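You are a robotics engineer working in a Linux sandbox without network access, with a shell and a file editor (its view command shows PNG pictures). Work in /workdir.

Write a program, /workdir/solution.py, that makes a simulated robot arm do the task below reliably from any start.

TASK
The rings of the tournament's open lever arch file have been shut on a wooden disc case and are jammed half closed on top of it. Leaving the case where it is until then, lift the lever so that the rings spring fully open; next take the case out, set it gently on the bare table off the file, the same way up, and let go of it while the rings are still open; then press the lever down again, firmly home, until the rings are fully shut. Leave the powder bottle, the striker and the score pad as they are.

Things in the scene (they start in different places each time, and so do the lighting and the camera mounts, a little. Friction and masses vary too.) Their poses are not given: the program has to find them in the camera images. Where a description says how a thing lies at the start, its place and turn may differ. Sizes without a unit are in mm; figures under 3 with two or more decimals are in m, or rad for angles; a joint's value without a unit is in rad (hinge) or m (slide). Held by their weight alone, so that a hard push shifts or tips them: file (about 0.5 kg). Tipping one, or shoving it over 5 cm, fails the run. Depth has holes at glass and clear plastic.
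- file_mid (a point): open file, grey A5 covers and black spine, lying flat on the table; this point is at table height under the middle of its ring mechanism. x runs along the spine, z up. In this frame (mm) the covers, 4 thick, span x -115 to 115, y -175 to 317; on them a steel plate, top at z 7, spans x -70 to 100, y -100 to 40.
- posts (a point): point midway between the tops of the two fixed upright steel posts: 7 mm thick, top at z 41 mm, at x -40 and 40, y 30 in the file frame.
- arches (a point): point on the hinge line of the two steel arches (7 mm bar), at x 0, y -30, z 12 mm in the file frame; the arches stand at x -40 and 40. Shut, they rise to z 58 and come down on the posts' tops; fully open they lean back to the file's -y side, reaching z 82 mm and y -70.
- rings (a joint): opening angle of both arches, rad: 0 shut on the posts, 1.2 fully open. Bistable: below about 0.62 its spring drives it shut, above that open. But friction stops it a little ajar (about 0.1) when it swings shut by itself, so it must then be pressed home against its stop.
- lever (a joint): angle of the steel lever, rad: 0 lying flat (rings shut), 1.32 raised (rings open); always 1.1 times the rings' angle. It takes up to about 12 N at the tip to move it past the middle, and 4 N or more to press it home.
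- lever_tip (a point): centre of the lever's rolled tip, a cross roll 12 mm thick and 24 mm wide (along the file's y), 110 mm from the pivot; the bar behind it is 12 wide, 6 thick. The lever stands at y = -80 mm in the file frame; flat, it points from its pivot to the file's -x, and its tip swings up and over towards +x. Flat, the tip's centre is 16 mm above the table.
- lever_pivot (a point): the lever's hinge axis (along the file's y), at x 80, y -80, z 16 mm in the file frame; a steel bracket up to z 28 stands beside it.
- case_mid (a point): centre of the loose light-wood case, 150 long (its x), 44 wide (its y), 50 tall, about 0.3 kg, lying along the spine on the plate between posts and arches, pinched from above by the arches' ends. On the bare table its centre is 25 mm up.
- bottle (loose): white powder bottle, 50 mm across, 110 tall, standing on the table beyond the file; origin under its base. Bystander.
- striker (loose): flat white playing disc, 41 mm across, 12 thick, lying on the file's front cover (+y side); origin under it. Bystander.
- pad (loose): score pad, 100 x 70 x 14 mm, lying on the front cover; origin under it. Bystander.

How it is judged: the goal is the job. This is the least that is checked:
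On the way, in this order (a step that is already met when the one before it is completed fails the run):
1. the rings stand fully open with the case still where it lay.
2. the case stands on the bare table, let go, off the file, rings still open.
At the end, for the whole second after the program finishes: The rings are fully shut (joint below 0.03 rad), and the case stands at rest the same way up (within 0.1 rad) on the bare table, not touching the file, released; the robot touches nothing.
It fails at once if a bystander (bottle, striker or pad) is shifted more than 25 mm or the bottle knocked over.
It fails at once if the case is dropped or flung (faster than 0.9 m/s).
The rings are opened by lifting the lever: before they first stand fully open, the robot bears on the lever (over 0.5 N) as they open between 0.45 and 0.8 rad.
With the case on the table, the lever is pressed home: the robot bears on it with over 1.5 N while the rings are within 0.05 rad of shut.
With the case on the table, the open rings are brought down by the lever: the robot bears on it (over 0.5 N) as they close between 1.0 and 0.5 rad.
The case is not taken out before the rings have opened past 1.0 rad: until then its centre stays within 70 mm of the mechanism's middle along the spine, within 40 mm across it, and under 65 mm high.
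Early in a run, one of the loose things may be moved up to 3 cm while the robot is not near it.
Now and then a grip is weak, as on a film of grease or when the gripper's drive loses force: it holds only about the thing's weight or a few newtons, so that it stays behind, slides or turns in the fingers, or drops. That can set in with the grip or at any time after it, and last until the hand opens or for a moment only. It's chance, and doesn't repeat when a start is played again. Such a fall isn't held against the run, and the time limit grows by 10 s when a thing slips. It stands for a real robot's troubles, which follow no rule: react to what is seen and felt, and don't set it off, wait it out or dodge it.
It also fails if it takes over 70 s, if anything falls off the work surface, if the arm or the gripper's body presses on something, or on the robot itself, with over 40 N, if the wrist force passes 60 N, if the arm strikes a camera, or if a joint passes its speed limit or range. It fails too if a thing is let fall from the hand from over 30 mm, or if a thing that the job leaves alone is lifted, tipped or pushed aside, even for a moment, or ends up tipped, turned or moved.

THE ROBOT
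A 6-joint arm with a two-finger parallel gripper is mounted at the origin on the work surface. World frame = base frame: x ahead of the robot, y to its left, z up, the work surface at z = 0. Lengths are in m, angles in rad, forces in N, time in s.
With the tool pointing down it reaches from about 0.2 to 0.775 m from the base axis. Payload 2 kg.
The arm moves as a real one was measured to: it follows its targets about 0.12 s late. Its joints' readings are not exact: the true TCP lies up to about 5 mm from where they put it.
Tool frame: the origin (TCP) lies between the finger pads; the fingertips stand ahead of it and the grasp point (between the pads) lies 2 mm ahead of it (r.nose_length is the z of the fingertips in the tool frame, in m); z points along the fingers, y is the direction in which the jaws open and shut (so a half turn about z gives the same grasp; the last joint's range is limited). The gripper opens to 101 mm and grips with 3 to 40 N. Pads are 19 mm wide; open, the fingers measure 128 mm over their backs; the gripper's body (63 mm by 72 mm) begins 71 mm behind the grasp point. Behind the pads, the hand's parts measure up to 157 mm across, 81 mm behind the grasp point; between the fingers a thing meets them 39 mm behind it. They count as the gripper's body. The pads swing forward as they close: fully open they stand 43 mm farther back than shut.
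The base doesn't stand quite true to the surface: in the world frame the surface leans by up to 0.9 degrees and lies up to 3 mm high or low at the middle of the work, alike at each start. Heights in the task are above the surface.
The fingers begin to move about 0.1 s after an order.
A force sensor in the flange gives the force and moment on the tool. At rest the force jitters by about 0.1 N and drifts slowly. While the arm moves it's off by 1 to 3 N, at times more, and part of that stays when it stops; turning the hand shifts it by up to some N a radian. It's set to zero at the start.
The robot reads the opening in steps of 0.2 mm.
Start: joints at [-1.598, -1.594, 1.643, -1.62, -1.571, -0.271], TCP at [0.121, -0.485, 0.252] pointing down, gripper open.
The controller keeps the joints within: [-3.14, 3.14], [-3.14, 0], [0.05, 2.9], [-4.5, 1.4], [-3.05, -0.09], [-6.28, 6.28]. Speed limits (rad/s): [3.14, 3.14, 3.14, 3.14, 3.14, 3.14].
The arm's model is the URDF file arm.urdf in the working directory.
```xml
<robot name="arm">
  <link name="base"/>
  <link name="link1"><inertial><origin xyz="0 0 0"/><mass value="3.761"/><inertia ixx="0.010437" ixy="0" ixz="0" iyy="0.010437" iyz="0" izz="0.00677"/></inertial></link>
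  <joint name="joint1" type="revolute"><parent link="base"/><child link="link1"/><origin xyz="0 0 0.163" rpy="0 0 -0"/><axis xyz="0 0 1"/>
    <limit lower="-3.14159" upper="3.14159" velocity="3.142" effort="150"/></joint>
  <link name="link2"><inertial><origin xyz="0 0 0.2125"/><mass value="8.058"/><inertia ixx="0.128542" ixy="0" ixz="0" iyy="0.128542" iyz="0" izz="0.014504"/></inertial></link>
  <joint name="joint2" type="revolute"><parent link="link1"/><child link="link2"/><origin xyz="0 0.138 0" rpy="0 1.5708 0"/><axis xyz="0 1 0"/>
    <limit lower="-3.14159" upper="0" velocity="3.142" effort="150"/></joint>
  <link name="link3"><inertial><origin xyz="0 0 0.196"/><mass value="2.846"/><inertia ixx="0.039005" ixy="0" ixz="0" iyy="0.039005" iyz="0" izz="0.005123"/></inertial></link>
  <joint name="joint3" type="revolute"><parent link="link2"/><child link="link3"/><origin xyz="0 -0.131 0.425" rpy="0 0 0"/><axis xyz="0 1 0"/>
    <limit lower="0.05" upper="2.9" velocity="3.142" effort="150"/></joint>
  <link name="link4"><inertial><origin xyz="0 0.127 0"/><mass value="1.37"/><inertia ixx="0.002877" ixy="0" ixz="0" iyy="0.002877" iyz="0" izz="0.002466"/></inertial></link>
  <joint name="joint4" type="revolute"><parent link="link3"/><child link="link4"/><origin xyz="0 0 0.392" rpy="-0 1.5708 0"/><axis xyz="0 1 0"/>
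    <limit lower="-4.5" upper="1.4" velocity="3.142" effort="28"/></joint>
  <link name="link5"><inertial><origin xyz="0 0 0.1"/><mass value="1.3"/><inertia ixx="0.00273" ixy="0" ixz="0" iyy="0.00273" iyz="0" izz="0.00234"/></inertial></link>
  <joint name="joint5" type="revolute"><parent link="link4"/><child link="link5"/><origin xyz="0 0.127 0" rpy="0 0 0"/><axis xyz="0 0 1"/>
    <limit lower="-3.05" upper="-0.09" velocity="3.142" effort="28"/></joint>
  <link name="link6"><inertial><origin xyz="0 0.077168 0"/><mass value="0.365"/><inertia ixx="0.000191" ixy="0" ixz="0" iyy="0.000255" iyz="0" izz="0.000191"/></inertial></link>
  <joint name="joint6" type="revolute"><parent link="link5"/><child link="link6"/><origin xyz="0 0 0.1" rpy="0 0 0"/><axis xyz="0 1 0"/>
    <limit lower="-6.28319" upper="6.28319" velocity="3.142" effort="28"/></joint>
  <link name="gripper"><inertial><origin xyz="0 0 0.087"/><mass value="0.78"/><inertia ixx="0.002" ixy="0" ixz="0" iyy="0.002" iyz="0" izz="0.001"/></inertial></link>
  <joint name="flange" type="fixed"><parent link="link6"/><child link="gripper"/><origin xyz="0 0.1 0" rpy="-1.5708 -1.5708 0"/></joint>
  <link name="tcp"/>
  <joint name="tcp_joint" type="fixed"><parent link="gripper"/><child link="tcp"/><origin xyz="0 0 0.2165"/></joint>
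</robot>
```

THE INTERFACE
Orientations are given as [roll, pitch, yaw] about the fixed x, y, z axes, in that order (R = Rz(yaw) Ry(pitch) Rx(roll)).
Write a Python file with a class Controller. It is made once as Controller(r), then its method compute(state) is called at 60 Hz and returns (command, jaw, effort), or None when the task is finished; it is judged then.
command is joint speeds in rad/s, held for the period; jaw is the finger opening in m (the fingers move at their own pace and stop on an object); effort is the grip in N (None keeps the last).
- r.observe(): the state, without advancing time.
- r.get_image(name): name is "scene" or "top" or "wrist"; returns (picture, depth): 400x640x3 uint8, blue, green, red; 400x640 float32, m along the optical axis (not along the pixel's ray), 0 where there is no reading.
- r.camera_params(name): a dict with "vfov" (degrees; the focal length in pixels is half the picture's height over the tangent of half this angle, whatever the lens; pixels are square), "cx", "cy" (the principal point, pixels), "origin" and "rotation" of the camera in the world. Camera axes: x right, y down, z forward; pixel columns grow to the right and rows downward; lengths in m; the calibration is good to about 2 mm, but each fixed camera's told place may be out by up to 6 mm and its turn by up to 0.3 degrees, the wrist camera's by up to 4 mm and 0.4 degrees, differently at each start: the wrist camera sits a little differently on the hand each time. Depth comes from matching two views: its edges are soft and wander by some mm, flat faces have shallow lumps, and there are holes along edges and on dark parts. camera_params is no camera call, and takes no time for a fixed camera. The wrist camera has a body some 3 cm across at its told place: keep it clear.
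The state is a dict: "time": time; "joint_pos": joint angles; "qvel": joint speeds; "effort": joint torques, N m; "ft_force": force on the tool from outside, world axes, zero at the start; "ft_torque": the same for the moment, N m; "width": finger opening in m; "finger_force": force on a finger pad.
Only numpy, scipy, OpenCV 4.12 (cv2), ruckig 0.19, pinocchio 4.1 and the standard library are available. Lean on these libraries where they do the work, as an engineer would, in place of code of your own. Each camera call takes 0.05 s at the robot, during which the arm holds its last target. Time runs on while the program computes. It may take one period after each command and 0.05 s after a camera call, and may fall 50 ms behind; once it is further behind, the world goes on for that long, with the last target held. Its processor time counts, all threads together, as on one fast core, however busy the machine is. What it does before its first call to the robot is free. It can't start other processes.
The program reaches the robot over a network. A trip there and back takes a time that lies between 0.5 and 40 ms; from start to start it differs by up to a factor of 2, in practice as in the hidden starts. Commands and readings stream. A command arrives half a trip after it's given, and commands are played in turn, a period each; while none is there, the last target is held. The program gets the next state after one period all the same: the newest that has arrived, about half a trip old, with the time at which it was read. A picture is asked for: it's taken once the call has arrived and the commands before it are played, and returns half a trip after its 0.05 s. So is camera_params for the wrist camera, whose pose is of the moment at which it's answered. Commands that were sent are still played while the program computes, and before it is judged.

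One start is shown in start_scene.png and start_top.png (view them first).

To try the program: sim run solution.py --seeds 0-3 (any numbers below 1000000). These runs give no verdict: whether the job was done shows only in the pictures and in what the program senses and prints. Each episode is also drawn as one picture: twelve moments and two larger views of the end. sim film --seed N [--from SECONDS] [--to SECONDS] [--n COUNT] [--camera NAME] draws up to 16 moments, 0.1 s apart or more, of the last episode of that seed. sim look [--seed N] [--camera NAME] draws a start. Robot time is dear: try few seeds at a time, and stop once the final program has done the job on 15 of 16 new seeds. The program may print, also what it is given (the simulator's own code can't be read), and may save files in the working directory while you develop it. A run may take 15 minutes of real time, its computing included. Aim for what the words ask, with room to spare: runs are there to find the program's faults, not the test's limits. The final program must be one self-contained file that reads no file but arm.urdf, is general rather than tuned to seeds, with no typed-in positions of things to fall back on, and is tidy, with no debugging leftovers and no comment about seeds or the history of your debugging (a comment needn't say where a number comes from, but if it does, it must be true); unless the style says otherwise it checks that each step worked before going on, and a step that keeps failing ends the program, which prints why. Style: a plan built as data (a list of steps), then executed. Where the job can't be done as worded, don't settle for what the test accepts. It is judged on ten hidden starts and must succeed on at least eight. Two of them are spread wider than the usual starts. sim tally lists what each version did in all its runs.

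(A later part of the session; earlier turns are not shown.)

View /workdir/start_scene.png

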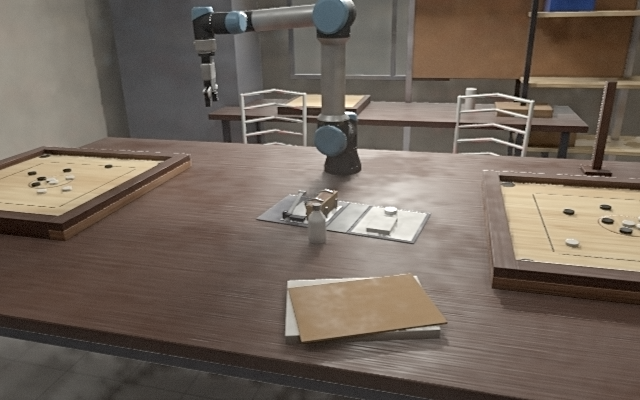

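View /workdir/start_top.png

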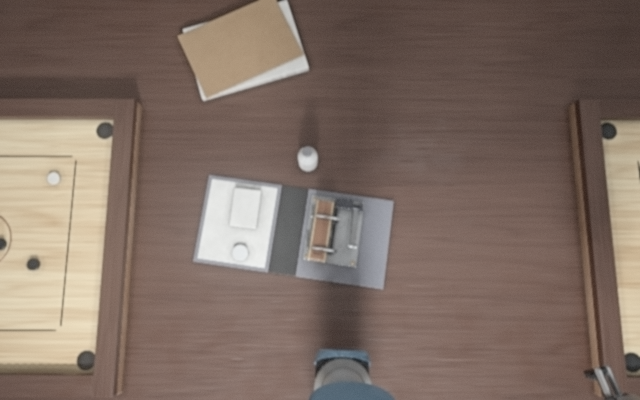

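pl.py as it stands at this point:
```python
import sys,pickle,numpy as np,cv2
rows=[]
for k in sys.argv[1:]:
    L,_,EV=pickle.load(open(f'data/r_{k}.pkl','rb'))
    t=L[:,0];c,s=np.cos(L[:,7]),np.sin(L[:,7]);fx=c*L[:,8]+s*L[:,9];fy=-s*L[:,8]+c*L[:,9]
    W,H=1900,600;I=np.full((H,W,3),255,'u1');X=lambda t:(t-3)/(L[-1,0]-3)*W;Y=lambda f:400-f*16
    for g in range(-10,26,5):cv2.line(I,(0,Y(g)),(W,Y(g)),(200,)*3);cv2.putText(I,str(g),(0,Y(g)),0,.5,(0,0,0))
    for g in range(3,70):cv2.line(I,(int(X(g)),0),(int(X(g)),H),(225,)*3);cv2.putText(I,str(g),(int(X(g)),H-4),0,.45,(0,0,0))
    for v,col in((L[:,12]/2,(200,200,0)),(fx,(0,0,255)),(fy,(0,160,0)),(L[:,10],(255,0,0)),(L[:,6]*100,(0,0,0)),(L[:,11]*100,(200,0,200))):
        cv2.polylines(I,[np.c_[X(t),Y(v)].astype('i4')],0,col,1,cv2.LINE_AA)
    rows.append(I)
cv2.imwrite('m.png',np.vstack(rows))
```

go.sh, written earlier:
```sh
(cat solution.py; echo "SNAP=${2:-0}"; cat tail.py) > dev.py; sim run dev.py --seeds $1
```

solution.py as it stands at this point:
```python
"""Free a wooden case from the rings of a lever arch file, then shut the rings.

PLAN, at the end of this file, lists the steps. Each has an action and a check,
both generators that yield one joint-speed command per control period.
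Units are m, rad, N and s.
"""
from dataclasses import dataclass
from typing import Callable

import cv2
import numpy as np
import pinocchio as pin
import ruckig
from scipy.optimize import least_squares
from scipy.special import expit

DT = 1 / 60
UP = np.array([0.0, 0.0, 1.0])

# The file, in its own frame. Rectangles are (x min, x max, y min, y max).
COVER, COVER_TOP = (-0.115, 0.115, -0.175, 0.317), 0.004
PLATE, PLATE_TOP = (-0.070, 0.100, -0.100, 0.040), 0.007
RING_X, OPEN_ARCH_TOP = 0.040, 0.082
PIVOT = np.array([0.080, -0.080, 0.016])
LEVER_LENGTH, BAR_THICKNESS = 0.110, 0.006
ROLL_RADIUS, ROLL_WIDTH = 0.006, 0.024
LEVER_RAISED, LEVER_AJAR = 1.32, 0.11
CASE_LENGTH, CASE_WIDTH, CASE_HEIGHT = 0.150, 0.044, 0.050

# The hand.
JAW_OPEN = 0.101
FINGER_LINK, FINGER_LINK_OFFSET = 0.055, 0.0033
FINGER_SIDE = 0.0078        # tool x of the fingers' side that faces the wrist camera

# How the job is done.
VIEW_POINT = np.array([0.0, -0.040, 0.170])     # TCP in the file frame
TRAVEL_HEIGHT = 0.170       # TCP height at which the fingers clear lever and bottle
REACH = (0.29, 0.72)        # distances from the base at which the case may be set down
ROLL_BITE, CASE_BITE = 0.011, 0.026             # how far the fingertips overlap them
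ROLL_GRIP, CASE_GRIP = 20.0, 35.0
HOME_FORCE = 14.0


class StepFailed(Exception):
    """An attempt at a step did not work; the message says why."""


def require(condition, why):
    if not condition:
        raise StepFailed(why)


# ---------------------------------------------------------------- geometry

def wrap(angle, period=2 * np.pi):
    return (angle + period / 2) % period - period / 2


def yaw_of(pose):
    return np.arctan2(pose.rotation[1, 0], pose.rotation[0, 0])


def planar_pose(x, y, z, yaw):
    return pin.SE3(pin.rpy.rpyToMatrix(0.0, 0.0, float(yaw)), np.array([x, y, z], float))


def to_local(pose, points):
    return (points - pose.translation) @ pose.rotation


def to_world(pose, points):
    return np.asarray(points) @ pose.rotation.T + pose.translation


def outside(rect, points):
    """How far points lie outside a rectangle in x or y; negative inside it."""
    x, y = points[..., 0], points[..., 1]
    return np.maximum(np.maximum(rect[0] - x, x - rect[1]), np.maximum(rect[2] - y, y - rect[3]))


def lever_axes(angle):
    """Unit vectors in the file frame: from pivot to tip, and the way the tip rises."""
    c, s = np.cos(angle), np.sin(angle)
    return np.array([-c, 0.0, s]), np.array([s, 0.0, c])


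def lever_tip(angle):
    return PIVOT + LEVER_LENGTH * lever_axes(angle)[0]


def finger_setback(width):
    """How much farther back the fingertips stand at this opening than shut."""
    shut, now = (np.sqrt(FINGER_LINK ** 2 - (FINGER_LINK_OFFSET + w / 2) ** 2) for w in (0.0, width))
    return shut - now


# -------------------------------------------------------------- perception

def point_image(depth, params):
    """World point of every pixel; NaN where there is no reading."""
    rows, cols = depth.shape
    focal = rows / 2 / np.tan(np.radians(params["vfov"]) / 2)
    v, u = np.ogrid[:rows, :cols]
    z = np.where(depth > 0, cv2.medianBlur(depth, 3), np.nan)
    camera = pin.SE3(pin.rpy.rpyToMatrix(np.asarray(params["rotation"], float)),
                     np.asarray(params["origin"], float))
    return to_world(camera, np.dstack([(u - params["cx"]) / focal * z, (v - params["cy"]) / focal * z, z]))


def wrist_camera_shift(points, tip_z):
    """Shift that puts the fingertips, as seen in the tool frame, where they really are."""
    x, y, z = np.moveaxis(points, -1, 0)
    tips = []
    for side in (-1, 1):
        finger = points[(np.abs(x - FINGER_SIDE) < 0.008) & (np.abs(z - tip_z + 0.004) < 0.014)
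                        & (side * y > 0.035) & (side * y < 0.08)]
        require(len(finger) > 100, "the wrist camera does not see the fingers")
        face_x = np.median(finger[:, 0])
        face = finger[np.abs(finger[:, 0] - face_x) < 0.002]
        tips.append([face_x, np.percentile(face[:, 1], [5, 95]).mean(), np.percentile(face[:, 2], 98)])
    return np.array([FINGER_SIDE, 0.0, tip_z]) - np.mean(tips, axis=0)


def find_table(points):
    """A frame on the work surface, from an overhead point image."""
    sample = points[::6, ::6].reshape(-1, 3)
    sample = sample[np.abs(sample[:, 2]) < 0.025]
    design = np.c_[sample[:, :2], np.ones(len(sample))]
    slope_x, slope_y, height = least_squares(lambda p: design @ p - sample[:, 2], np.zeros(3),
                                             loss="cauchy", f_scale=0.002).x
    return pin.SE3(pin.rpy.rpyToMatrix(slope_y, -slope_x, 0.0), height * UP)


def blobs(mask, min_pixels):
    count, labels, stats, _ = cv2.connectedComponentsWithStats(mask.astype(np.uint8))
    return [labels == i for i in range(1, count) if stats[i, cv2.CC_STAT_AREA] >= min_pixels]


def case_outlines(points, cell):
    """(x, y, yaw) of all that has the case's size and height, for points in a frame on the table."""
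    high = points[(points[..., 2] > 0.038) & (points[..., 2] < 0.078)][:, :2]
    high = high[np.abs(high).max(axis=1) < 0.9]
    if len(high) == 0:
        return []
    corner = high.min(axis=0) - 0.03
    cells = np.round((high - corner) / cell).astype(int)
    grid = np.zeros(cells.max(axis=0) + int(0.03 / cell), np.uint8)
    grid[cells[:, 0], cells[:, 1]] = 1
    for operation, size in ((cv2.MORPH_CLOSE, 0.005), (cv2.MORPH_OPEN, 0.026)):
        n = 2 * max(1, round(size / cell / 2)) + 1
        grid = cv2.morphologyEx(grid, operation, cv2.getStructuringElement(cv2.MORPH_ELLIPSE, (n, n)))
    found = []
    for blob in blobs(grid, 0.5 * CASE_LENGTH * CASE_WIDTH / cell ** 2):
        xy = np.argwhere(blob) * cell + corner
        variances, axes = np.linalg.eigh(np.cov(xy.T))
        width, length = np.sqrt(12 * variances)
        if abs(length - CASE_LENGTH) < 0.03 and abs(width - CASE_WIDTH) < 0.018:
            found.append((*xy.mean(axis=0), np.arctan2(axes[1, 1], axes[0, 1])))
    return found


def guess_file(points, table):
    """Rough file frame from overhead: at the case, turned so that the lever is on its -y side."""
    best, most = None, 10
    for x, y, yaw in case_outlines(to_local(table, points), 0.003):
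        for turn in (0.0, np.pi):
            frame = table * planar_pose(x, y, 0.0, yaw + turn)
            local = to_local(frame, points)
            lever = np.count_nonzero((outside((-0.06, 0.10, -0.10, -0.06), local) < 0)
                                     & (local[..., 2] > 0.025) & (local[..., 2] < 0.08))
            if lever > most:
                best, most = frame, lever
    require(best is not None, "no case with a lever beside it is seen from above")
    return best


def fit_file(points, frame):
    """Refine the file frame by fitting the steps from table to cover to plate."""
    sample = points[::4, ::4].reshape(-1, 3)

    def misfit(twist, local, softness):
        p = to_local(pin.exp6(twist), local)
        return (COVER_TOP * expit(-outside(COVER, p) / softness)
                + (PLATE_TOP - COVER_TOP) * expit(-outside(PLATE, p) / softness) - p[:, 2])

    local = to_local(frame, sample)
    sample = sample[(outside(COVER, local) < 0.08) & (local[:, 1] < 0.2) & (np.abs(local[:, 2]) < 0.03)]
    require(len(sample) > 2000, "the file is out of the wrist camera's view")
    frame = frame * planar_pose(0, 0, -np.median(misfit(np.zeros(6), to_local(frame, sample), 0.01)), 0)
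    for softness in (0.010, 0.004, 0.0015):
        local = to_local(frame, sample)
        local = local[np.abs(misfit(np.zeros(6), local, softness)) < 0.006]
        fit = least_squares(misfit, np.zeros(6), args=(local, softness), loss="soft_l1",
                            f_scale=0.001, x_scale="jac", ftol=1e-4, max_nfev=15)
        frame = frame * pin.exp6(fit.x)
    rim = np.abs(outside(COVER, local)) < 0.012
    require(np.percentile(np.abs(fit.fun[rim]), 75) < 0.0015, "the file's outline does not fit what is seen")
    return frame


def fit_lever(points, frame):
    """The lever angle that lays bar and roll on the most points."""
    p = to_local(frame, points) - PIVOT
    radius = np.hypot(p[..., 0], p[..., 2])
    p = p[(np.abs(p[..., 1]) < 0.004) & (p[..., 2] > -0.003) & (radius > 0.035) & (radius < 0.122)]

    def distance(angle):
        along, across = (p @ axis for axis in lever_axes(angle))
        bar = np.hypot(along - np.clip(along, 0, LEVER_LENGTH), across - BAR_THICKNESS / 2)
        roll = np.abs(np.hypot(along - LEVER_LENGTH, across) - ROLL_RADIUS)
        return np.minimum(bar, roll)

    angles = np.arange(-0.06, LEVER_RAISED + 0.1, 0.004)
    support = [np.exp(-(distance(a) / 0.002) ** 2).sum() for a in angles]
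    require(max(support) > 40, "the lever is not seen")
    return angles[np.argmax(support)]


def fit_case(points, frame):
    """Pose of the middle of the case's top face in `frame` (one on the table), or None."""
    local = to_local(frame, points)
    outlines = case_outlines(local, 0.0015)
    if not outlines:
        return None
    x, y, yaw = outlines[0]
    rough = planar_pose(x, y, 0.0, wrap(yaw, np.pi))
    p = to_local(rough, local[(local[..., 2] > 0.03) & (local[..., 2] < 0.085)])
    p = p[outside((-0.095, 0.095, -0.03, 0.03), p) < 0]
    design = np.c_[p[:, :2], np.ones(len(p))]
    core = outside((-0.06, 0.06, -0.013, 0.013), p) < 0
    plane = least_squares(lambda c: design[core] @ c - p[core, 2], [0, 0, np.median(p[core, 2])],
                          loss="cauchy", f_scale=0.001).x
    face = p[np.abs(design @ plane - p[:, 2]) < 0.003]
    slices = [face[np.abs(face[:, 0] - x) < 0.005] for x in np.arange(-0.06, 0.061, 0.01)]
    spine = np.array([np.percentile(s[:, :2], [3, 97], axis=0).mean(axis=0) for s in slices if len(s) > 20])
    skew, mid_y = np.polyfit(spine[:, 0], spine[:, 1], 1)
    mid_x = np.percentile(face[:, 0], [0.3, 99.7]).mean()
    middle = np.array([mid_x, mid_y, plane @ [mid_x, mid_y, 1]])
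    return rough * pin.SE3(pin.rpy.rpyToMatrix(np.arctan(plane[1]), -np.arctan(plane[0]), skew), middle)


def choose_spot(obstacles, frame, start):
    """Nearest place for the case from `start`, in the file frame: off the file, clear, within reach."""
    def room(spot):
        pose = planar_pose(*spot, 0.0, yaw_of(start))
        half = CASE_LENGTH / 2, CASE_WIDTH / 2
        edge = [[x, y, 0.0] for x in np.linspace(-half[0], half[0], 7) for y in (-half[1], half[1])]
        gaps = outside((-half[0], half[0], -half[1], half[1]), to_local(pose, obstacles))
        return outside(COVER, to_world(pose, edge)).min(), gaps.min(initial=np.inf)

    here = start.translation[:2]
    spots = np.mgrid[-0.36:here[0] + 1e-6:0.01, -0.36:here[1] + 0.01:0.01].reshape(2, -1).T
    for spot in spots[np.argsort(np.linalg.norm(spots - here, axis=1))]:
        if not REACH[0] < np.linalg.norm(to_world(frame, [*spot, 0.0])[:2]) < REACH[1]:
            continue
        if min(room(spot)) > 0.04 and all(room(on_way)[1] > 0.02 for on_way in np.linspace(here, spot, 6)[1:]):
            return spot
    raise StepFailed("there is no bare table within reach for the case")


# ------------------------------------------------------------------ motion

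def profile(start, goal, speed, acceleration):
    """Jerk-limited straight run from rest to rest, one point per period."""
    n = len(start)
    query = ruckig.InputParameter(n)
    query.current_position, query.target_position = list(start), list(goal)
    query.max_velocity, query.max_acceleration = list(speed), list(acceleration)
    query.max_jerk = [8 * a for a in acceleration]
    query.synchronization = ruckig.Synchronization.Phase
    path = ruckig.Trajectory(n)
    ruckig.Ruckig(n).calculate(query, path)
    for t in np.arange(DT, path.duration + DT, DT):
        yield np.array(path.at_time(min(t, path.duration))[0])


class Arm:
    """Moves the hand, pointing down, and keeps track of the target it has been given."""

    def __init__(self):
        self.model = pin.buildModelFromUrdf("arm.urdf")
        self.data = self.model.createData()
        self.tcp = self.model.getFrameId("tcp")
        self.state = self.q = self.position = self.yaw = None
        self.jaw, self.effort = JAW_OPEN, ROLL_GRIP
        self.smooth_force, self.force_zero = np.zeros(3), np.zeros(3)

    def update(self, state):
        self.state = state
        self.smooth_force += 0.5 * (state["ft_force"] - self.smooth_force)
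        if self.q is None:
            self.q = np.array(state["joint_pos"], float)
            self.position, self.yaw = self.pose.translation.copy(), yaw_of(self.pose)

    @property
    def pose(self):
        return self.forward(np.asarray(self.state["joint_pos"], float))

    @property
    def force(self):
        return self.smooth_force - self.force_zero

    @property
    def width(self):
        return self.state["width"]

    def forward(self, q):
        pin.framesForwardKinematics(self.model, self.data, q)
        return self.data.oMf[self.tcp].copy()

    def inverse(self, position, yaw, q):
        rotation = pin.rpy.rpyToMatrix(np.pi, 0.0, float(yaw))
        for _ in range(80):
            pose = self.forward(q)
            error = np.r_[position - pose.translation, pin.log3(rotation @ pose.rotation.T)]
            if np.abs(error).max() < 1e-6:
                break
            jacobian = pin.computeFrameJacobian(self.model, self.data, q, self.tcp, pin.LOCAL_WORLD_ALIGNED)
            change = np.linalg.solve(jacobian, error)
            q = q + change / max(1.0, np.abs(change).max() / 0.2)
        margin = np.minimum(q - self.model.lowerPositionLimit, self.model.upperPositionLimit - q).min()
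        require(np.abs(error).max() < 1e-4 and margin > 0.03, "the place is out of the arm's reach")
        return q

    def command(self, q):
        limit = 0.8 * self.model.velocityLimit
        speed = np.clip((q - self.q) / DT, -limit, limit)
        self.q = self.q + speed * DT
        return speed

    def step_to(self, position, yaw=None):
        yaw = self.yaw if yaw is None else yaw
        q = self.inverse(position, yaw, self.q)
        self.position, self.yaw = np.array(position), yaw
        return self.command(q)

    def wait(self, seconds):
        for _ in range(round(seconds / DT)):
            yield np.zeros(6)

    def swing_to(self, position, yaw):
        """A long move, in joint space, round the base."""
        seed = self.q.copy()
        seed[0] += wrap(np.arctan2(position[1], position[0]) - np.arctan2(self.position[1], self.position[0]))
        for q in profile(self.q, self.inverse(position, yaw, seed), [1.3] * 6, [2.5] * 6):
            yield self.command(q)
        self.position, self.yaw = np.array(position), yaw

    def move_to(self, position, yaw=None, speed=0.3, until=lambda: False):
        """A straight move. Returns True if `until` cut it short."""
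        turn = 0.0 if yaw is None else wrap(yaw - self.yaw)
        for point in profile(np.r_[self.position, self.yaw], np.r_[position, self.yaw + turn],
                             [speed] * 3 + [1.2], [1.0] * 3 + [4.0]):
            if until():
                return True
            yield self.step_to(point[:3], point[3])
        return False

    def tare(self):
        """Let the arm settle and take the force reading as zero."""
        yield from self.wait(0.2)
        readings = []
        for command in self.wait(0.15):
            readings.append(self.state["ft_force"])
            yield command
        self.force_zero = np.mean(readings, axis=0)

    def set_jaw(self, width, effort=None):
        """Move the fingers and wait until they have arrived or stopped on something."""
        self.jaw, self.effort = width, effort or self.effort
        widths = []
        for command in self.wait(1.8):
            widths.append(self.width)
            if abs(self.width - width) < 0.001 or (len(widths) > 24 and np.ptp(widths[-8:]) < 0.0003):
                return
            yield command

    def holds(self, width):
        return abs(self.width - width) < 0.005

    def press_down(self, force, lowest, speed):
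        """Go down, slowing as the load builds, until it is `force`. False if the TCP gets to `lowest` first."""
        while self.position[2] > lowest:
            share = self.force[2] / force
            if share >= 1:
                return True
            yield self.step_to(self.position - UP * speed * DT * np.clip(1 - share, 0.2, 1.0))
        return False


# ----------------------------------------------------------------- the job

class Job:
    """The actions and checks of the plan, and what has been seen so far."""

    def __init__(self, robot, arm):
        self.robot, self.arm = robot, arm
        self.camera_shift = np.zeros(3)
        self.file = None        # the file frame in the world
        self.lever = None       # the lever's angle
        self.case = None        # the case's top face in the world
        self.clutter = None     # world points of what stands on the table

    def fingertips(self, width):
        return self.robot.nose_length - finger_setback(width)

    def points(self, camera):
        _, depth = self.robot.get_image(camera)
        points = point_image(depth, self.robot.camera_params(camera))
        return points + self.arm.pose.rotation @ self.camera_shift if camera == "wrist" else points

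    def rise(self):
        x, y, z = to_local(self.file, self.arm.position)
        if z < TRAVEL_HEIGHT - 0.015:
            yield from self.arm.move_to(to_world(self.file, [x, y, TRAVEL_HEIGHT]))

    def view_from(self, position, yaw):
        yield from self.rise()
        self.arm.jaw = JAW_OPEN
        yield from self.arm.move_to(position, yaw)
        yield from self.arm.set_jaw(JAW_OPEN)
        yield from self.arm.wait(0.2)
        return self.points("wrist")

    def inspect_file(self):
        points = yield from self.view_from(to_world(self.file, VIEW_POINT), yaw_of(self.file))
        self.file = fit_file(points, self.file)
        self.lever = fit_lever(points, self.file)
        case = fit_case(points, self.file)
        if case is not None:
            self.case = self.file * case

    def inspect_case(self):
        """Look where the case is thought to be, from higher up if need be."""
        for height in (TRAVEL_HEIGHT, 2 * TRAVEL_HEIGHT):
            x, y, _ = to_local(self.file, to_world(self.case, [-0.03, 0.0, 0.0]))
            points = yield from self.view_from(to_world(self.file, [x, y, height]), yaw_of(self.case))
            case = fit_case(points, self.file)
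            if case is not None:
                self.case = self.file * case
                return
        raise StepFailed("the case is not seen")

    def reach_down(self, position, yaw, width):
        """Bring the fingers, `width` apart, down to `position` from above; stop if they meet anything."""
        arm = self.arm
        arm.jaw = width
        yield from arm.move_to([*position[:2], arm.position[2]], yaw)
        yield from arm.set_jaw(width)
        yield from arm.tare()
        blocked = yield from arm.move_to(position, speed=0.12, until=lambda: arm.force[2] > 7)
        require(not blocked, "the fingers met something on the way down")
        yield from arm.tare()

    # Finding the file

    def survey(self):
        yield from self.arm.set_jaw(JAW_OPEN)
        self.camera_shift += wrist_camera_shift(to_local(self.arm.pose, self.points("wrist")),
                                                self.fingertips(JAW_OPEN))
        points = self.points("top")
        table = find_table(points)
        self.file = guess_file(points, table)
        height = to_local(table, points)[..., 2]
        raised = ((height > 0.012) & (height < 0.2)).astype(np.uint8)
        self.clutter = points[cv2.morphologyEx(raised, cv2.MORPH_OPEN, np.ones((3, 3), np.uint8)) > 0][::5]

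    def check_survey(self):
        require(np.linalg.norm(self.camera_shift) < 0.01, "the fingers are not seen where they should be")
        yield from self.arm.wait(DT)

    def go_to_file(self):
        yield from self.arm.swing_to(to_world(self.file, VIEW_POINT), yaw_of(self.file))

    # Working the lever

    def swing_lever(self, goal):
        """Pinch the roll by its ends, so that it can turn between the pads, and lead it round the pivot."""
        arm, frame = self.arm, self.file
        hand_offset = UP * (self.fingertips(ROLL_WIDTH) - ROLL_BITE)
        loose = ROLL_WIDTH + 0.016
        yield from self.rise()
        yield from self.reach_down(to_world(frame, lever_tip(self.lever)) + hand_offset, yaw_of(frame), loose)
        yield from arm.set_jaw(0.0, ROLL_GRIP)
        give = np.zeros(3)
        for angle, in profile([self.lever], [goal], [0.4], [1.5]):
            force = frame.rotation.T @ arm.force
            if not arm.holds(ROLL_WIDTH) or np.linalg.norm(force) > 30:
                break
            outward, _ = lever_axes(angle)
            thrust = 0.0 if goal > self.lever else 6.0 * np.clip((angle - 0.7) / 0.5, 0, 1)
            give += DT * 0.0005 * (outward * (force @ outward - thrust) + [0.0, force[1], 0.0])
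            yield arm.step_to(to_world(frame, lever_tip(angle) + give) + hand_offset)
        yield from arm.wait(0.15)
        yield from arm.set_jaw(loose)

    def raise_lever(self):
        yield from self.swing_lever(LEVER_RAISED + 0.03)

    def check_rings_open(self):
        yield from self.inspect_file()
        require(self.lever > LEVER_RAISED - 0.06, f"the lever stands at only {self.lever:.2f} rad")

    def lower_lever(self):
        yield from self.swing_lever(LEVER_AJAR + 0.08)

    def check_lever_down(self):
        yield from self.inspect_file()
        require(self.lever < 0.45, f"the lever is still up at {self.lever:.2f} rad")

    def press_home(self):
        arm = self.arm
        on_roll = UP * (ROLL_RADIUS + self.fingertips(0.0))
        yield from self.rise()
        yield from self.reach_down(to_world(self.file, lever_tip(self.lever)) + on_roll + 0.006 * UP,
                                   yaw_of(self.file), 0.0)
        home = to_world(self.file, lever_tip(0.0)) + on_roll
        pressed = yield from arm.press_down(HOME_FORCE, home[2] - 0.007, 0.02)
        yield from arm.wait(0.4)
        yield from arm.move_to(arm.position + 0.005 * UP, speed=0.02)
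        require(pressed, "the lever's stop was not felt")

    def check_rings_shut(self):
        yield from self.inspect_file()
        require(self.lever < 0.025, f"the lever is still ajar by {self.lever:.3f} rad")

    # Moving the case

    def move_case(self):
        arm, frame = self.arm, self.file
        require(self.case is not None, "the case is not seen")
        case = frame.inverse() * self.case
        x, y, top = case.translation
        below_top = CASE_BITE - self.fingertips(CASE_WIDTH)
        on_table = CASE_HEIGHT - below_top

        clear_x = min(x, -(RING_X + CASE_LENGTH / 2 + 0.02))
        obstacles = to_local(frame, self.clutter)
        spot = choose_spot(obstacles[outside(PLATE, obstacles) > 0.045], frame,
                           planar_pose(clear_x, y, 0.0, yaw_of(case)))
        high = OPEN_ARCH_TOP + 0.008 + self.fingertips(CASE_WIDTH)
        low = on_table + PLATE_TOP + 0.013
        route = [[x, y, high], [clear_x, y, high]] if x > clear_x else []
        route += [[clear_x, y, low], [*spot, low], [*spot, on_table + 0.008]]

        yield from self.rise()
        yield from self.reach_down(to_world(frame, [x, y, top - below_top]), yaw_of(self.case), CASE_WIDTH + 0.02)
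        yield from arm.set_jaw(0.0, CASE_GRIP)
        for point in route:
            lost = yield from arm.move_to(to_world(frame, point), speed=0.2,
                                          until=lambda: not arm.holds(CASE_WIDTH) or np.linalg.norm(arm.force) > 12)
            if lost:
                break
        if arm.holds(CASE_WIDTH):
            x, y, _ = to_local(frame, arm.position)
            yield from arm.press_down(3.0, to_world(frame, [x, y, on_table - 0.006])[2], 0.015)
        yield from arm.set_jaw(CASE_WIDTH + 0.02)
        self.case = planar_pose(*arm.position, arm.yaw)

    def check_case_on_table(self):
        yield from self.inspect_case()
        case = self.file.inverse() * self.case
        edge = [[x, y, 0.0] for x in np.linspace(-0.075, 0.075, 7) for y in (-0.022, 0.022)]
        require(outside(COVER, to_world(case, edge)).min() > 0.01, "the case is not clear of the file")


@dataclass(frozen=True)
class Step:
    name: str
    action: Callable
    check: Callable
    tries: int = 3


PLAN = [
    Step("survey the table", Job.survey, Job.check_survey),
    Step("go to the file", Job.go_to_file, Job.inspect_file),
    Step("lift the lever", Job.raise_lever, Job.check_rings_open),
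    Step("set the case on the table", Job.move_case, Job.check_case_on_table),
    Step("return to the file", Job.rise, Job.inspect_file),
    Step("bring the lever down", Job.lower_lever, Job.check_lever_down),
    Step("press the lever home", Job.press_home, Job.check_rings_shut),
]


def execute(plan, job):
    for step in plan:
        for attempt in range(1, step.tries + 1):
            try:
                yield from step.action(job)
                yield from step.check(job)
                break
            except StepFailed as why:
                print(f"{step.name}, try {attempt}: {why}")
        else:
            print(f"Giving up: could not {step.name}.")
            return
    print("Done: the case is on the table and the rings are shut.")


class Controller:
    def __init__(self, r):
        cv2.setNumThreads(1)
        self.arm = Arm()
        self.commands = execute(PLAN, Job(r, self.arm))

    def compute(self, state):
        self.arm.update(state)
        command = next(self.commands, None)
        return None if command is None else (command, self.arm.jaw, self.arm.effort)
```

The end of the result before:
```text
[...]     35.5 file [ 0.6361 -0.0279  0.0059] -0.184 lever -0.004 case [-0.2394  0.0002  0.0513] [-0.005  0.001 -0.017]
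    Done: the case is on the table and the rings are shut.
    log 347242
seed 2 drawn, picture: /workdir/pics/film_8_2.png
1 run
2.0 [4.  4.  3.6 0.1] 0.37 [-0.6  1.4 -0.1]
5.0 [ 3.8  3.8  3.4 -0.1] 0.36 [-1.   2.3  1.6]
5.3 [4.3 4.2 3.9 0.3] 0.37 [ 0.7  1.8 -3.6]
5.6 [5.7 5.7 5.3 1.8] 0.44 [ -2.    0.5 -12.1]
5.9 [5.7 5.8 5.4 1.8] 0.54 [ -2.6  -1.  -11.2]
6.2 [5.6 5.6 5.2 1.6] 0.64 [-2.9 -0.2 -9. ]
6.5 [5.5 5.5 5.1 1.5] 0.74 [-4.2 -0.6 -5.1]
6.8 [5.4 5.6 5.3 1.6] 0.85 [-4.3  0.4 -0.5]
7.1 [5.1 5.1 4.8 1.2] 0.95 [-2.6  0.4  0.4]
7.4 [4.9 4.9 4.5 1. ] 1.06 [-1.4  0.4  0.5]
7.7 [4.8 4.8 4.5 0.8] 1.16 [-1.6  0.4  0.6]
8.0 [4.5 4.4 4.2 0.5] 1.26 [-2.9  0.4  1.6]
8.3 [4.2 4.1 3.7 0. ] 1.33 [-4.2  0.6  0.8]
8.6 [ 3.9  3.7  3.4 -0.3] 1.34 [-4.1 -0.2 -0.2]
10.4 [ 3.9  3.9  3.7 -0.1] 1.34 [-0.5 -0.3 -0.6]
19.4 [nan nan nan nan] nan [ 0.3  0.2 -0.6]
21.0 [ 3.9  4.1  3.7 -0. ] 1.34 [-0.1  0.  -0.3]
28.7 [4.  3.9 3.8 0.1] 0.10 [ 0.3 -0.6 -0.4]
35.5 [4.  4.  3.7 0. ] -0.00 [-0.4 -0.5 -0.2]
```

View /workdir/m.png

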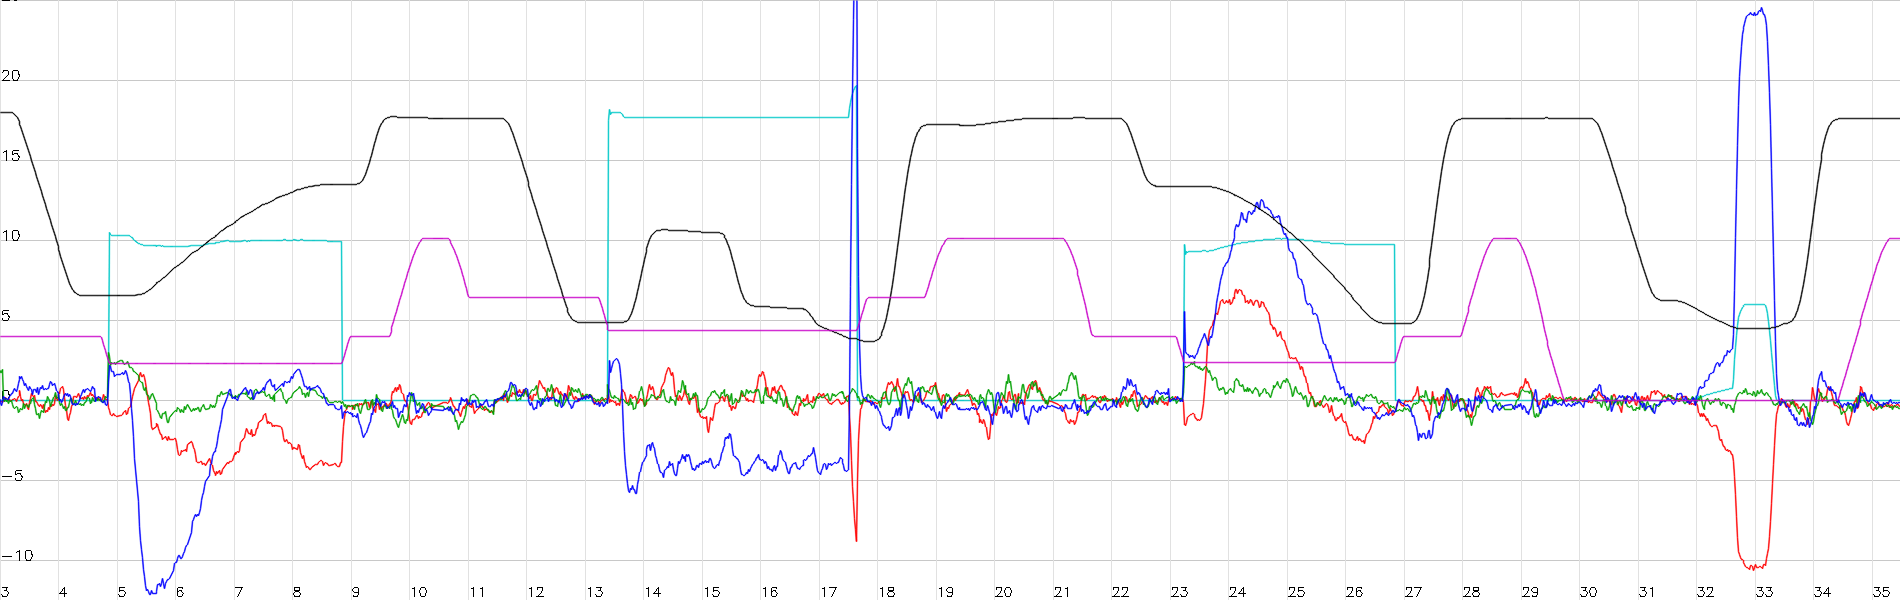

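```bash
cd /workdir; python3 - <<'E'
s=open('solution.py').read()
def rep(a,b):
    global s
    assert s.count(a)==1,(s.count(a),a)
    s=s.replace(a,b)
def between(a,b,new):
    global s
    i=s.index(a);j=s.index(b,i);s=s[:i]+new+s[j:]
rep('''PLAN, at the end of this file, lists the steps. Each has an action and a check,
both generators that yield one joint-speed command per control period.
''','''PLAN, at the end of this file, lists the steps. Each acts, looks at the result and
checks it. Actions and looks are generators that yield one command per period.
''')
rep('''ROLL_GRIP, CASE_GRIP = 20.0, 35.0
HOME_FORCE = 14.0
''','''ROLL_GRIP, CASE_GRIP = 20.0, 20.0
HOME_FORCE, LANDING_FORCE = 12.0, 5.0
HAND_LEAN = 0.28            # the hand's pitch either way while it lifts the lever
''')
rep('''def finger_setback''','''def case_gap(rect, case):
    """Least distance from the case's footprint to a rectangle; negative if they overlap."""
    sides = [[x * CASE_LENGTH, y * CASE_WIDTH, 0.0] for x in np.linspace(-0.5, 0.5, 11) for y in (-0.5, 0.5)]
    return outside(rect, to_world(case, sides)).min()


def finger_setback''')
between('def guess_file','def fit_file','''def guess_file(points, table):
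    """Rough file frame from overhead: a case with a lever on its -y side and flat cover on both sides."""
    best, most = None, 10
    for x, y, yaw in case_outlines(to_local(table, points), 0.003):
        for turn in (0.0, np.pi):
            frame = table * planar_pose(x, y, 0.0, yaw + turn)
            local = to_local(frame, points)
            local = local[outside((-0.11, 0.11, -0.17, 0.10), local) < 0]
            cover = local[(local[:, 1] < -0.12) | (local[:, 1] > 0.06)]
            lever = local[(np.abs(local[:, 1] - PIVOT[1]) < 0.02) & (local[:, 2] > 0.025)]
            if len(lever) > most and np.count_nonzero(cover[:, 2] < 0.018) > 0.9 * len(cover):
                shift = lever[:, 0].mean() - (PIVOT[0] - LEVER_LENGTH / 2)
                best, most = frame * planar_pose(shift, 0.0, 0.0, 0.0), len(lever)
    require(best is not None, "no case with a lever beside it is seen from above")
    return best


''')
rep('''    spine = np.array([np.percentile(s[:, :2], [3, 97], axis=0).mean(axis=0) for s in slices if len(s) > 20])
''','''    spine = np.array([np.percentile(s[:, :2], [3, 97], axis=0).mean(axis=0) for s in slices if len(s) > 20])
    if len(spine) < 6:
        return None
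''')
rep('''face in `frame` (one on the table), or None."""''','''face in the world, or None. `frame` lies on the table."""''')
rep('''    return rough * pin.SE3(pin.rpy.rpyToMatrix(np.arctan(plane[1]), -np.arctan(plane[0]), skew), middle)
''','''    tilt = pin.rpy.rpyToMatrix(np.arctan(plane[1]), -np.arctan(plane[0]), skew)
    return frame * rough * pin.SE3(tilt, middle)


def case_hang(points):
    """How far the held case's lowest edge is ahead of the TCP, from points in the tool frame; None if unseen."""
    top = points[(outside((0.018, 0.05, -0.014, 0.014), points) < 0) & (np.abs(points[..., 2]) < 0.04)]
    if len(top) < 300:
        return None
    slope, depth = least_squares(lambda c: c[0] * top[:, 0] + c[1] - top[:, 2], [0.0, np.median(top[:, 2])],
                                 loss="cauchy", f_scale=0.001).x
    pitch = abs(np.arctan(slope))
    return depth + CASE_HEIGHT * np.cos(pitch) + CASE_LENGTH / 2 * np.sin(pitch)
''')
between('def choose_spot','# ------------------------------------------------------------------ motion','''def choose_spot(obstacles, frame, start, yaw):
    """Nearest place for the case from `start`, in the file frame: off the file, clear, within reach."""
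    def room(spot):
        footprint = (-CASE_LENGTH / 2, CASE_LENGTH / 2, -CASE_WIDTH / 2, CASE_WIDTH / 2)
        return outside(footprint, to_local(planar_pose(*spot, 0.0, yaw), obstacles)).min(initial=np.inf)

    ways = -np.mgrid[0:0.25:0.01, 0:0.4:0.01].reshape(2, -1).T      # away from the rings and the bystanders
    for spot in start + ways[np.argsort(np.linalg.norm(ways, axis=1))]:
        if (REACH[0] < np.linalg.norm(to_world(frame, [*spot, 0.0])[:2]) < REACH[1]
                and case_gap(COVER, planar_pose(*spot, 0.0, yaw)) > 0.035 and room(spot) > 0.04
                and all(room(on_way) > 0.02 for on_way in np.linspace(start, spot, 6)[1:])):
            return spot
    raise StepFailed("there is no bare table within reach for the case")


''')
rep('Moves the hand, pointing down, and keeps track of the target it has been given.','Moves the hand and keeps track of its target: a position, a yaw, and a pitch away from straight down.')
rep("        self.jaw, self.effort = JAW_OPEN, ROLL_GRIP\n","        self.pitch = 0.0\n        self.jaw, self.effort = JAW_OPEN, ROLL_GRIP\n")
rep("def inverse(self, position, yaw, q):","def inverse(self, position, yaw, pitch, q):")
rep("(np.pi, 0.0, float(yaw))","(np.pi, float(pitch), float(yaw))")
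between("    def step_to","    def wait",'''    def step_to(self, position, yaw, pitch):
        q = self.inverse(position, yaw, pitch, self.q)
        self.position, self.yaw, self.pitch = np.array(position), yaw, pitch
        return self.command(q)

''')
rep("self.inverse(position, yaw, seed)","self.inverse(position, yaw, 0.0, seed)")
rep("self.position, self.yaw = np.array(position), yaw\n","self.position, self.yaw, self.pitch = np.array(position), yaw, 0.0\n")
between("    def move_to","    def tare",'''    def move_to(self, position, yaw=None, pitch=0.0, speed=0.3, until=lambda: False):
        """A straight move. Returns True if `until` cut it short."""
        turn = 0.0 if yaw is None else wrap(yaw - self.yaw)
        for point in profile(np.r_[self.position, self.yaw, self.pitch], np.r_[position, self.yaw + turn, pitch],
                             [speed] * 3 + [1.0] * 2, [1.0] * 3 + [3.0] * 2):
            if until():
                yield from self.stay()
                return True
            yield self.step_to(point[:3], *point[3:])
        return False

    def stay(self):
        """Draw the target, which runs ahead of the hand, back to where the hand is."""
        for position in np.linspace(self.position, self.pose.translation, 4)[1:]:
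            yield self.step_to(position, self.yaw, self.pitch)

''')
between("    def press_down","# ----------------------------------------------------------------- the job",'''    def press(self, limit, force, speed):
        """Creep towards `limit`, slowing as the upward load builds. True if it reaches `force` on the way."""
        while (distance := np.linalg.norm(limit - self.position)) > speed * DT:
            share = self.force[2] / force
            if share >= 1:
                return True
            stride = speed * DT * np.clip(1 - share, 0.2, 1.0)
            yield self.step_to(self.position + (limit - self.position) * stride / distance, self.yaw, self.pitch)
        return False


''')
between("class Job:","class Controller:",'''class Job:
    """The actions, looks and checks of the plan, and what has been seen so far."""

    def __init__(self, robot, arm):
        self.robot, self.arm = robot, arm
        self.camera_shift = np.zeros(3)
        self.file = None        # the file frame in the world
        self.lever = None       # the lever's angle
        self.case = None        # the case's top face in the world
        self.clutter = None     # world points of what stands on the table

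    def fingertips(self, width):
        return self.robot.nose_length - finger_setback(width)

    # Getting about

    def go_to_file(self):
        yield from self.arm.swing_to(to_world(self.file, VIEW_POINT), yaw_of(self.file))

    def rise(self):
        x, y, z = to_local(self.file, self.arm.position)
        if z < TRAVEL_HEIGHT - 0.01:
            yield from self.arm.move_to(to_world(self.file, [x, y, TRAVEL_HEIGHT]))

    def reach_down(self, position, yaw, width, pitch=0.0):
        """Bring the fingers, `width` apart, down to `position` from above; stop if they meet anything."""
        arm = self.arm
        yield from self.rise()
        arm.jaw = width
        yield from arm.move_to([*position[:2], arm.position[2]], yaw, pitch)
        yield from arm.set_jaw(width)
        yield from arm.tare()
        blocked = yield from arm.move_to(position, yaw, pitch, speed=0.1, until=lambda: arm.force[2] > 7)
        require(not blocked, "the fingers met something on the way down")
        yield from arm.tare()

    # Looking

    def points(self, camera):
        _, depth = self.robot.get_image(camera)
        points = point_image(depth, self.robot.camera_params(camera))
        return points + self.arm.pose.rotation @ self.camera_shift if camera == "wrist" else points

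    def calibrate(self):
        yield from self.arm.set_jaw(JAW_OPEN)
        shift = wrist_camera_shift(to_local(self.arm.pose, self.points("wrist")), self.fingertips(JAW_OPEN))
        require(np.linalg.norm(shift) < 0.012, "the fingers are not seen where they should be")
        self.camera_shift = shift

    def survey(self):
        yield from self.arm.wait(DT)
        points = self.points("top")
        table = find_table(points)
        self.file = guess_file(points, table)
        height = to_local(table, points)[..., 2]
        raised = ((height > 0.012) & (height < 0.2)).astype(np.uint8)
        self.clutter = points[cv2.morphologyEx(raised, cv2.MORPH_OPEN, np.ones((5, 5), np.uint8)) > 0][::5]

    def view_from(self, position, yaw):
        yield from self.rise()
        self.arm.jaw = JAW_OPEN
        yield from self.arm.move_to(position, yaw)
        yield from self.arm.set_jaw(JAW_OPEN)
        yield from self.arm.wait(0.2)
        return self.points("wrist")

    def inspect_file(self):
        points = yield from self.view_from(to_world(self.file, VIEW_POINT), yaw_of(self.file))
        self.file = fit_file(points, self.file)
        self.lever = fit_lever(points, self.file)
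        self.case = fit_case(points, self.file)

    def inspect_case(self):
        """Look for the case below the hand, from higher up if need be."""
        x, y, _ = to_local(self.file, self.arm.position)
        for height in (TRAVEL_HEIGHT, TRAVEL_HEIGHT + 0.1):
            points = yield from self.view_from(to_world(self.file, [x, y, height]), self.arm.yaw)
            self.case = fit_case(points, self.file)
            if self.case is not None:
                return
        raise StepFailed("the case is not seen")

    # Working the lever

    def swing_lever(self, goal, pitch, thrust):
        """Pinch the roll by its ends, so that it can turn between the pads, and lead it round the pivot.

        `pitch` of the hand and `thrust` towards the pivot are functions of the lever's angle. The path
        gives way to any other force along the lever or sideways, so that the file is not dragged.
        """
        arm, frame = self.arm, self.file
        loose = ROLL_WIDTH + 0.016
        give = np.zeros(3)

        def hand_at(angle):
            backwards = np.array([np.sin(pitch(angle)), 0.0, np.cos(pitch(angle))])
            return to_world(frame, lever_tip(angle) + give + backwards * (self.fingertips(ROLL_WIDTH) - ROLL_BITE))

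        yield from self.reach_down(hand_at(self.lever), yaw_of(frame), loose, pitch(self.lever))
        yield from arm.set_jaw(0.0, ROLL_GRIP)
        for angle, in profile([self.lever], [goal], [0.35], [1.0]):
            force = frame.rotation.T @ arm.force
            if not arm.holds(ROLL_WIDTH) or np.linalg.norm(force) > 28 or np.linalg.norm(give) > 0.008:
                break
            outward, _ = lever_axes(angle)
            give += 0.0005 * DT * (outward * (force @ outward - thrust(angle)) + [0.0, force[1], 0.0])
            yield arm.step_to(hand_at(angle), arm.yaw, pitch(angle))
        yield from arm.wait(0.1)
        yield from arm.set_jaw(loose)

    def raise_lever(self):
        """While the spring resists, the hand turns ahead of the lever: the pads' twist eases the pull on the file."""
        yield from self.swing_lever(LEVER_RAISED + 0.02, thrust=lambda angle: 0.0,
                                    pitch=lambda angle: np.interp(angle, [0.34, 0.78], [-HAND_LEAN, HAND_LEAN]))

    def lower_lever(self):
        """While the lever is steep, a thrust along it presses the file to the table so that it does not slide."""
        yield from self.swing_lever(LEVER_AJAR + 0.08, pitch=lambda angle: 0.0,
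                                    thrust=lambda angle: np.interp(angle, [0.7, 1.2], [0.0, 6.0]))

    def press_home(self):
        """Push the roll down against the lever's stop with the tips of the shut fingers."""
        arm = self.arm
        on_roll = UP * (ROLL_RADIUS + self.fingertips(0.0))
        above, beyond = (to_world(self.file, lever_tip(angle) + on_roll) for angle in (self.lever + 0.05, -0.06))
        yield from self.reach_down(above, yaw_of(self.file), 0.0)
        pressed = yield from arm.press(beyond, HOME_FORCE, 0.014)
        yield from arm.wait(0.4)
        yield from arm.move_to(arm.position + 0.004 * UP, speed=0.02)
        require(pressed, "the lever's stop was not felt")

    def check_rings_open(self):
        require(self.lever > LEVER_RAISED - 0.035, f"the lever stands at only {self.lever:.2f} rad")

    def check_lever_down(self):
        require(self.lever < LEVER_AJAR + 0.15, f"the lever is still up at {self.lever:.2f} rad")

    def check_rings_shut(self):
        require(self.lever < 0.022, f"the lever is still ajar by {self.lever:.3f} rad")

    # Moving the case

    def case_route(self):
        """TCP waypoints in the file frame, from the grip to just above the place on the table.

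        The case goes up until the fingers clear the arches, out along the spine, and on close to the table.
        """
        case = self.file.inverse() * self.case
        x, y, _ = case.translation
        offsets = sorted(np.arange(-0.03, 0.0301, 0.001), key=abs)
        offset = next(o for o in offsets if abs(abs(x + o) - RING_X) > 0.021)       # fingers clear of the rings
        grip = to_world(case, [offset, 0.0, 0.0]) - UP * (CASE_BITE - self.fingertips(CASE_WIDTH))

        out_x = min(x, -(RING_X + CASE_LENGTH / 2 + 0.02))
        obstacles = to_local(self.file, self.clutter)
        obstacles = obstacles[outside(COVER, obstacles) > 0.02]
        spot = choose_spot(obstacles, self.file, np.array([out_x, y]), yaw_of(case))
        high = OPEN_ARCH_TOP + 0.01 + self.fingertips(CASE_WIDTH)
        low = PLATE_TOP + 0.013 + self.proper_hang
        places = [[x, y, high], [out_x, y, high]] if x > out_x else []
        places += [[out_x, y, low], [*spot, low]]
        return grip, np.array(places) + [grip[0] - x, grip[1] - y, 0.0]

    @property
    def proper_hang(self):
        """How far the case's underside is below the TCP if it has not slipped."""
        return self.fingertips(CASE_WIDTH) - CASE_BITE + CASE_HEIGHT

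    def move_case(self):
        """Carry the case off the file. If it slips on the way, set it down where it is, for a new grip."""
        arm = self.arm
        require(self.case is not None, "the case is not seen")
        grip, route = self.case_route()
        loose = CASE_WIDTH + 0.02
        yield from self.reach_down(to_world(self.file, grip), yaw_of(self.case), loose)
        yield from arm.set_jaw(0.0, CASE_GRIP)
        for point in route:
            stopped = yield from arm.move_to(to_world(self.file, point), speed=0.2, until=self.carry_disturbed)
            yield from arm.wait(0.12)
            hang = case_hang(to_local(arm.pose, self.points("wrist"))) or self.proper_hang + CASE_BITE
            if stopped or abs(hang - self.proper_hang) > 0.007:
                print("The case slipped or caught on something.")
                break
        if arm.holds(CASE_WIDTH):
            yield from self.land_case(hang)
        yield from arm.set_jaw(loose)

    def carry_disturbed(self):
        return not self.arm.holds(CASE_WIDTH) or self.arm.force[2] > 6 or np.linalg.norm(self.arm.force) > 12

    def land_case(self, hang):
        """Lower the case, whose lowest edge is `hang` below the TCP, until what is under it takes its weight."""
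        arm = self.arm
        x, y, z = to_local(self.file, arm.position)
        over_file = case_gap(COVER, planar_pose(x, y, 0.0, arm.yaw - yaw_of(self.file))) < 0
        near = min(z, hang + (PLATE_TOP if over_file else 0.0) + 0.003)
        stopped = yield from arm.move_to(to_world(self.file, [x, y, near]), speed=0.08, until=self.carry_disturbed)
        if not stopped:
            yield from arm.tare()
            yield from arm.press(to_world(self.file, [x, y, self.proper_hang - 0.005]), LANDING_FORCE, 0.004)
            yield from arm.stay()

    def check_case_on_table(self):
        case = self.file.inverse() * self.case
        require(case_gap(COVER, case) > 0.01, "the case is not clear of the file")
        require(abs(case.translation[2] - CASE_HEIGHT) < 0.004 and case.rotation[2, 2] > np.cos(0.06),
                "the case does not stand upright on the table")


@dataclass(frozen=True)
class Step:
    name: str
    action: Callable
    look: Callable = lambda job: ()
    check: Callable = lambda job: None
    tries: int = 4


PLAN = [
    Step("calibrate the wrist camera on the fingers", Job.calibrate),
    Step("find the file from above", Job.survey),
    Step("find the file from close by", Job.go_to_file, Job.inspect_file),
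    Step("lift the lever", Job.raise_lever, Job.inspect_file, Job.check_rings_open),
    Step("set the case on the table", Job.move_case, Job.inspect_case, Job.check_case_on_table),
    Step("find the lever again", Job.rise, Job.inspect_file),
    Step("bring the lever down", Job.lower_lever, Job.inspect_file, Job.check_lever_down),
    Step("press the lever home", Job.press_home, Job.inspect_file, Job.check_rings_shut),
]


def execute(plan, job):
    """Run the steps in turn. A failed step is tried again, always from a fresh look."""
    for step in plan:
        seen = True
        for attempt in range(1, step.tries + 1):
            try:
                if not seen:
                    yield from step.look(job)
                seen = False
                yield from step.action(job)
                yield from step.look(job)
                seen = True
                step.check(job)
                break
            except StepFailed as why:
                print(f"Try {attempt} to {step.name} failed: {why}.")
        else:
            print(f"Giving up: could not {step.name}.")
            return
    print("Done: the case is on the table and the rings are shut.")


''')
open('solution.py','w').write(s)
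E
cat >> tail.py <<'E'
_h=case_hang
def case_hang(p):
    h=_h(p);print('hang',h and round(h,4),end='; ');return h
_w=wrist_camera_shift
def wrist_camera_shift(*a):
    h=_w(*a);print('shift',h,end=' ');return h
_g=guess_file
def guess_file(*a):
    h=_g(*a);print('guess',h.translation,round(yaw_of(h),3));return h
E
sh go.sh 2-3; python3 pl.py $(ls -t data | head -2 | tr -dc '0-9\n')
```

View /workdir/m.png

```text
seed 2: stopped at 2.07 s: the program stopped with an error, or used up its computing time (2.07 s, 0.05 s of it while the program computed)
  peaks (forces smoothed over 0.04 s; joint_speed as a share of its limit): {'wrist_N': 1.7, 'joint_speed': 0.41}
  printed:
    Traceback (most recent call last):
      File "/workdir/dev.py", line 715, in compute
        o=super().compute(st);a=s.arm
      File "/workdir/dev.py", line 679, in compute
        command = next(self.commands, None)
      File "/workdir/dev.py", line 658, in execute
        yield from step.action(job)
      File "/workdir/dev.py", line 531, in raise_lever
        yield from self.swing_lever(LEVER_RAISED + 0.02, thrust=lambda angle: 0.0,
                   ~~~~~~~~~~~~~~~~^^^^^^^^^^^^^^^^^^^^^^^^^^^^^^^^^^^^^^^^^^^^^^^
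    TypeError: _wrap.<locals>.g() got an unexpected keyword argument 'thrust'
    shift [ 0.0015 -0.0013  0.0002] guess [ 0.6215 -0.0168  0.0097] -0.231
seed 3: stopped at 1.99 s: the program stopped with an error, or used up its computing time (1.99 s, 0.05 s of it while the program computed)
  peaks (forces smoothed over 0.04 s; joint_speed as a share of its limit): {'wrist_N': 1.54, 'joint_speed': 0.41}
  printed:
    Traceback (most recent call last):
      File "/workdir/dev.py", line 715, in compute
        o=super().compute(st);a=s.arm
      File "/workdir/dev.py", line 679, in compute
        command = next(self.commands, None)
      File "/workdir/dev.py", line 658, in execute
        yield from step.action(job)
      File "/workdir/dev.py", line 531, in raise_lever
        yield from self.swing_lever(LEVER_RAISED + 0.02, thrust=lambda angle: 0.0,
                   ~~~~~~~~~~~~~~~~^^^^^^^^^^^^^^^^^^^^^^^^^^^^^^^^^^^^^^^^^^^^^^^
    TypeError: _wrap.<locals>.g() got an unexpected keyword argument 'thrust'
    shift [-0.0018 -0.001   0.0026] guess [ 0.5217 -0.0448  0.0129] 0.27
seed 2 drawn, picture: /workdir/pics/film_10_2.png
seed 3 drawn, picture: /workdir/pics/film_10_3.png
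2 run
Traceback (most recent call last):
  File "/workdir/pl.py", line 4, in <module>
    L,_,EV=pickle.load(open(f'data/r_{k}.pkl','rb'))
           ~~~~~~~~~~~^^^^^^^^^^^^^^^^^^^^^^^^^^^^^^
_pickle.UnpicklingError: pickle data was truncated
```

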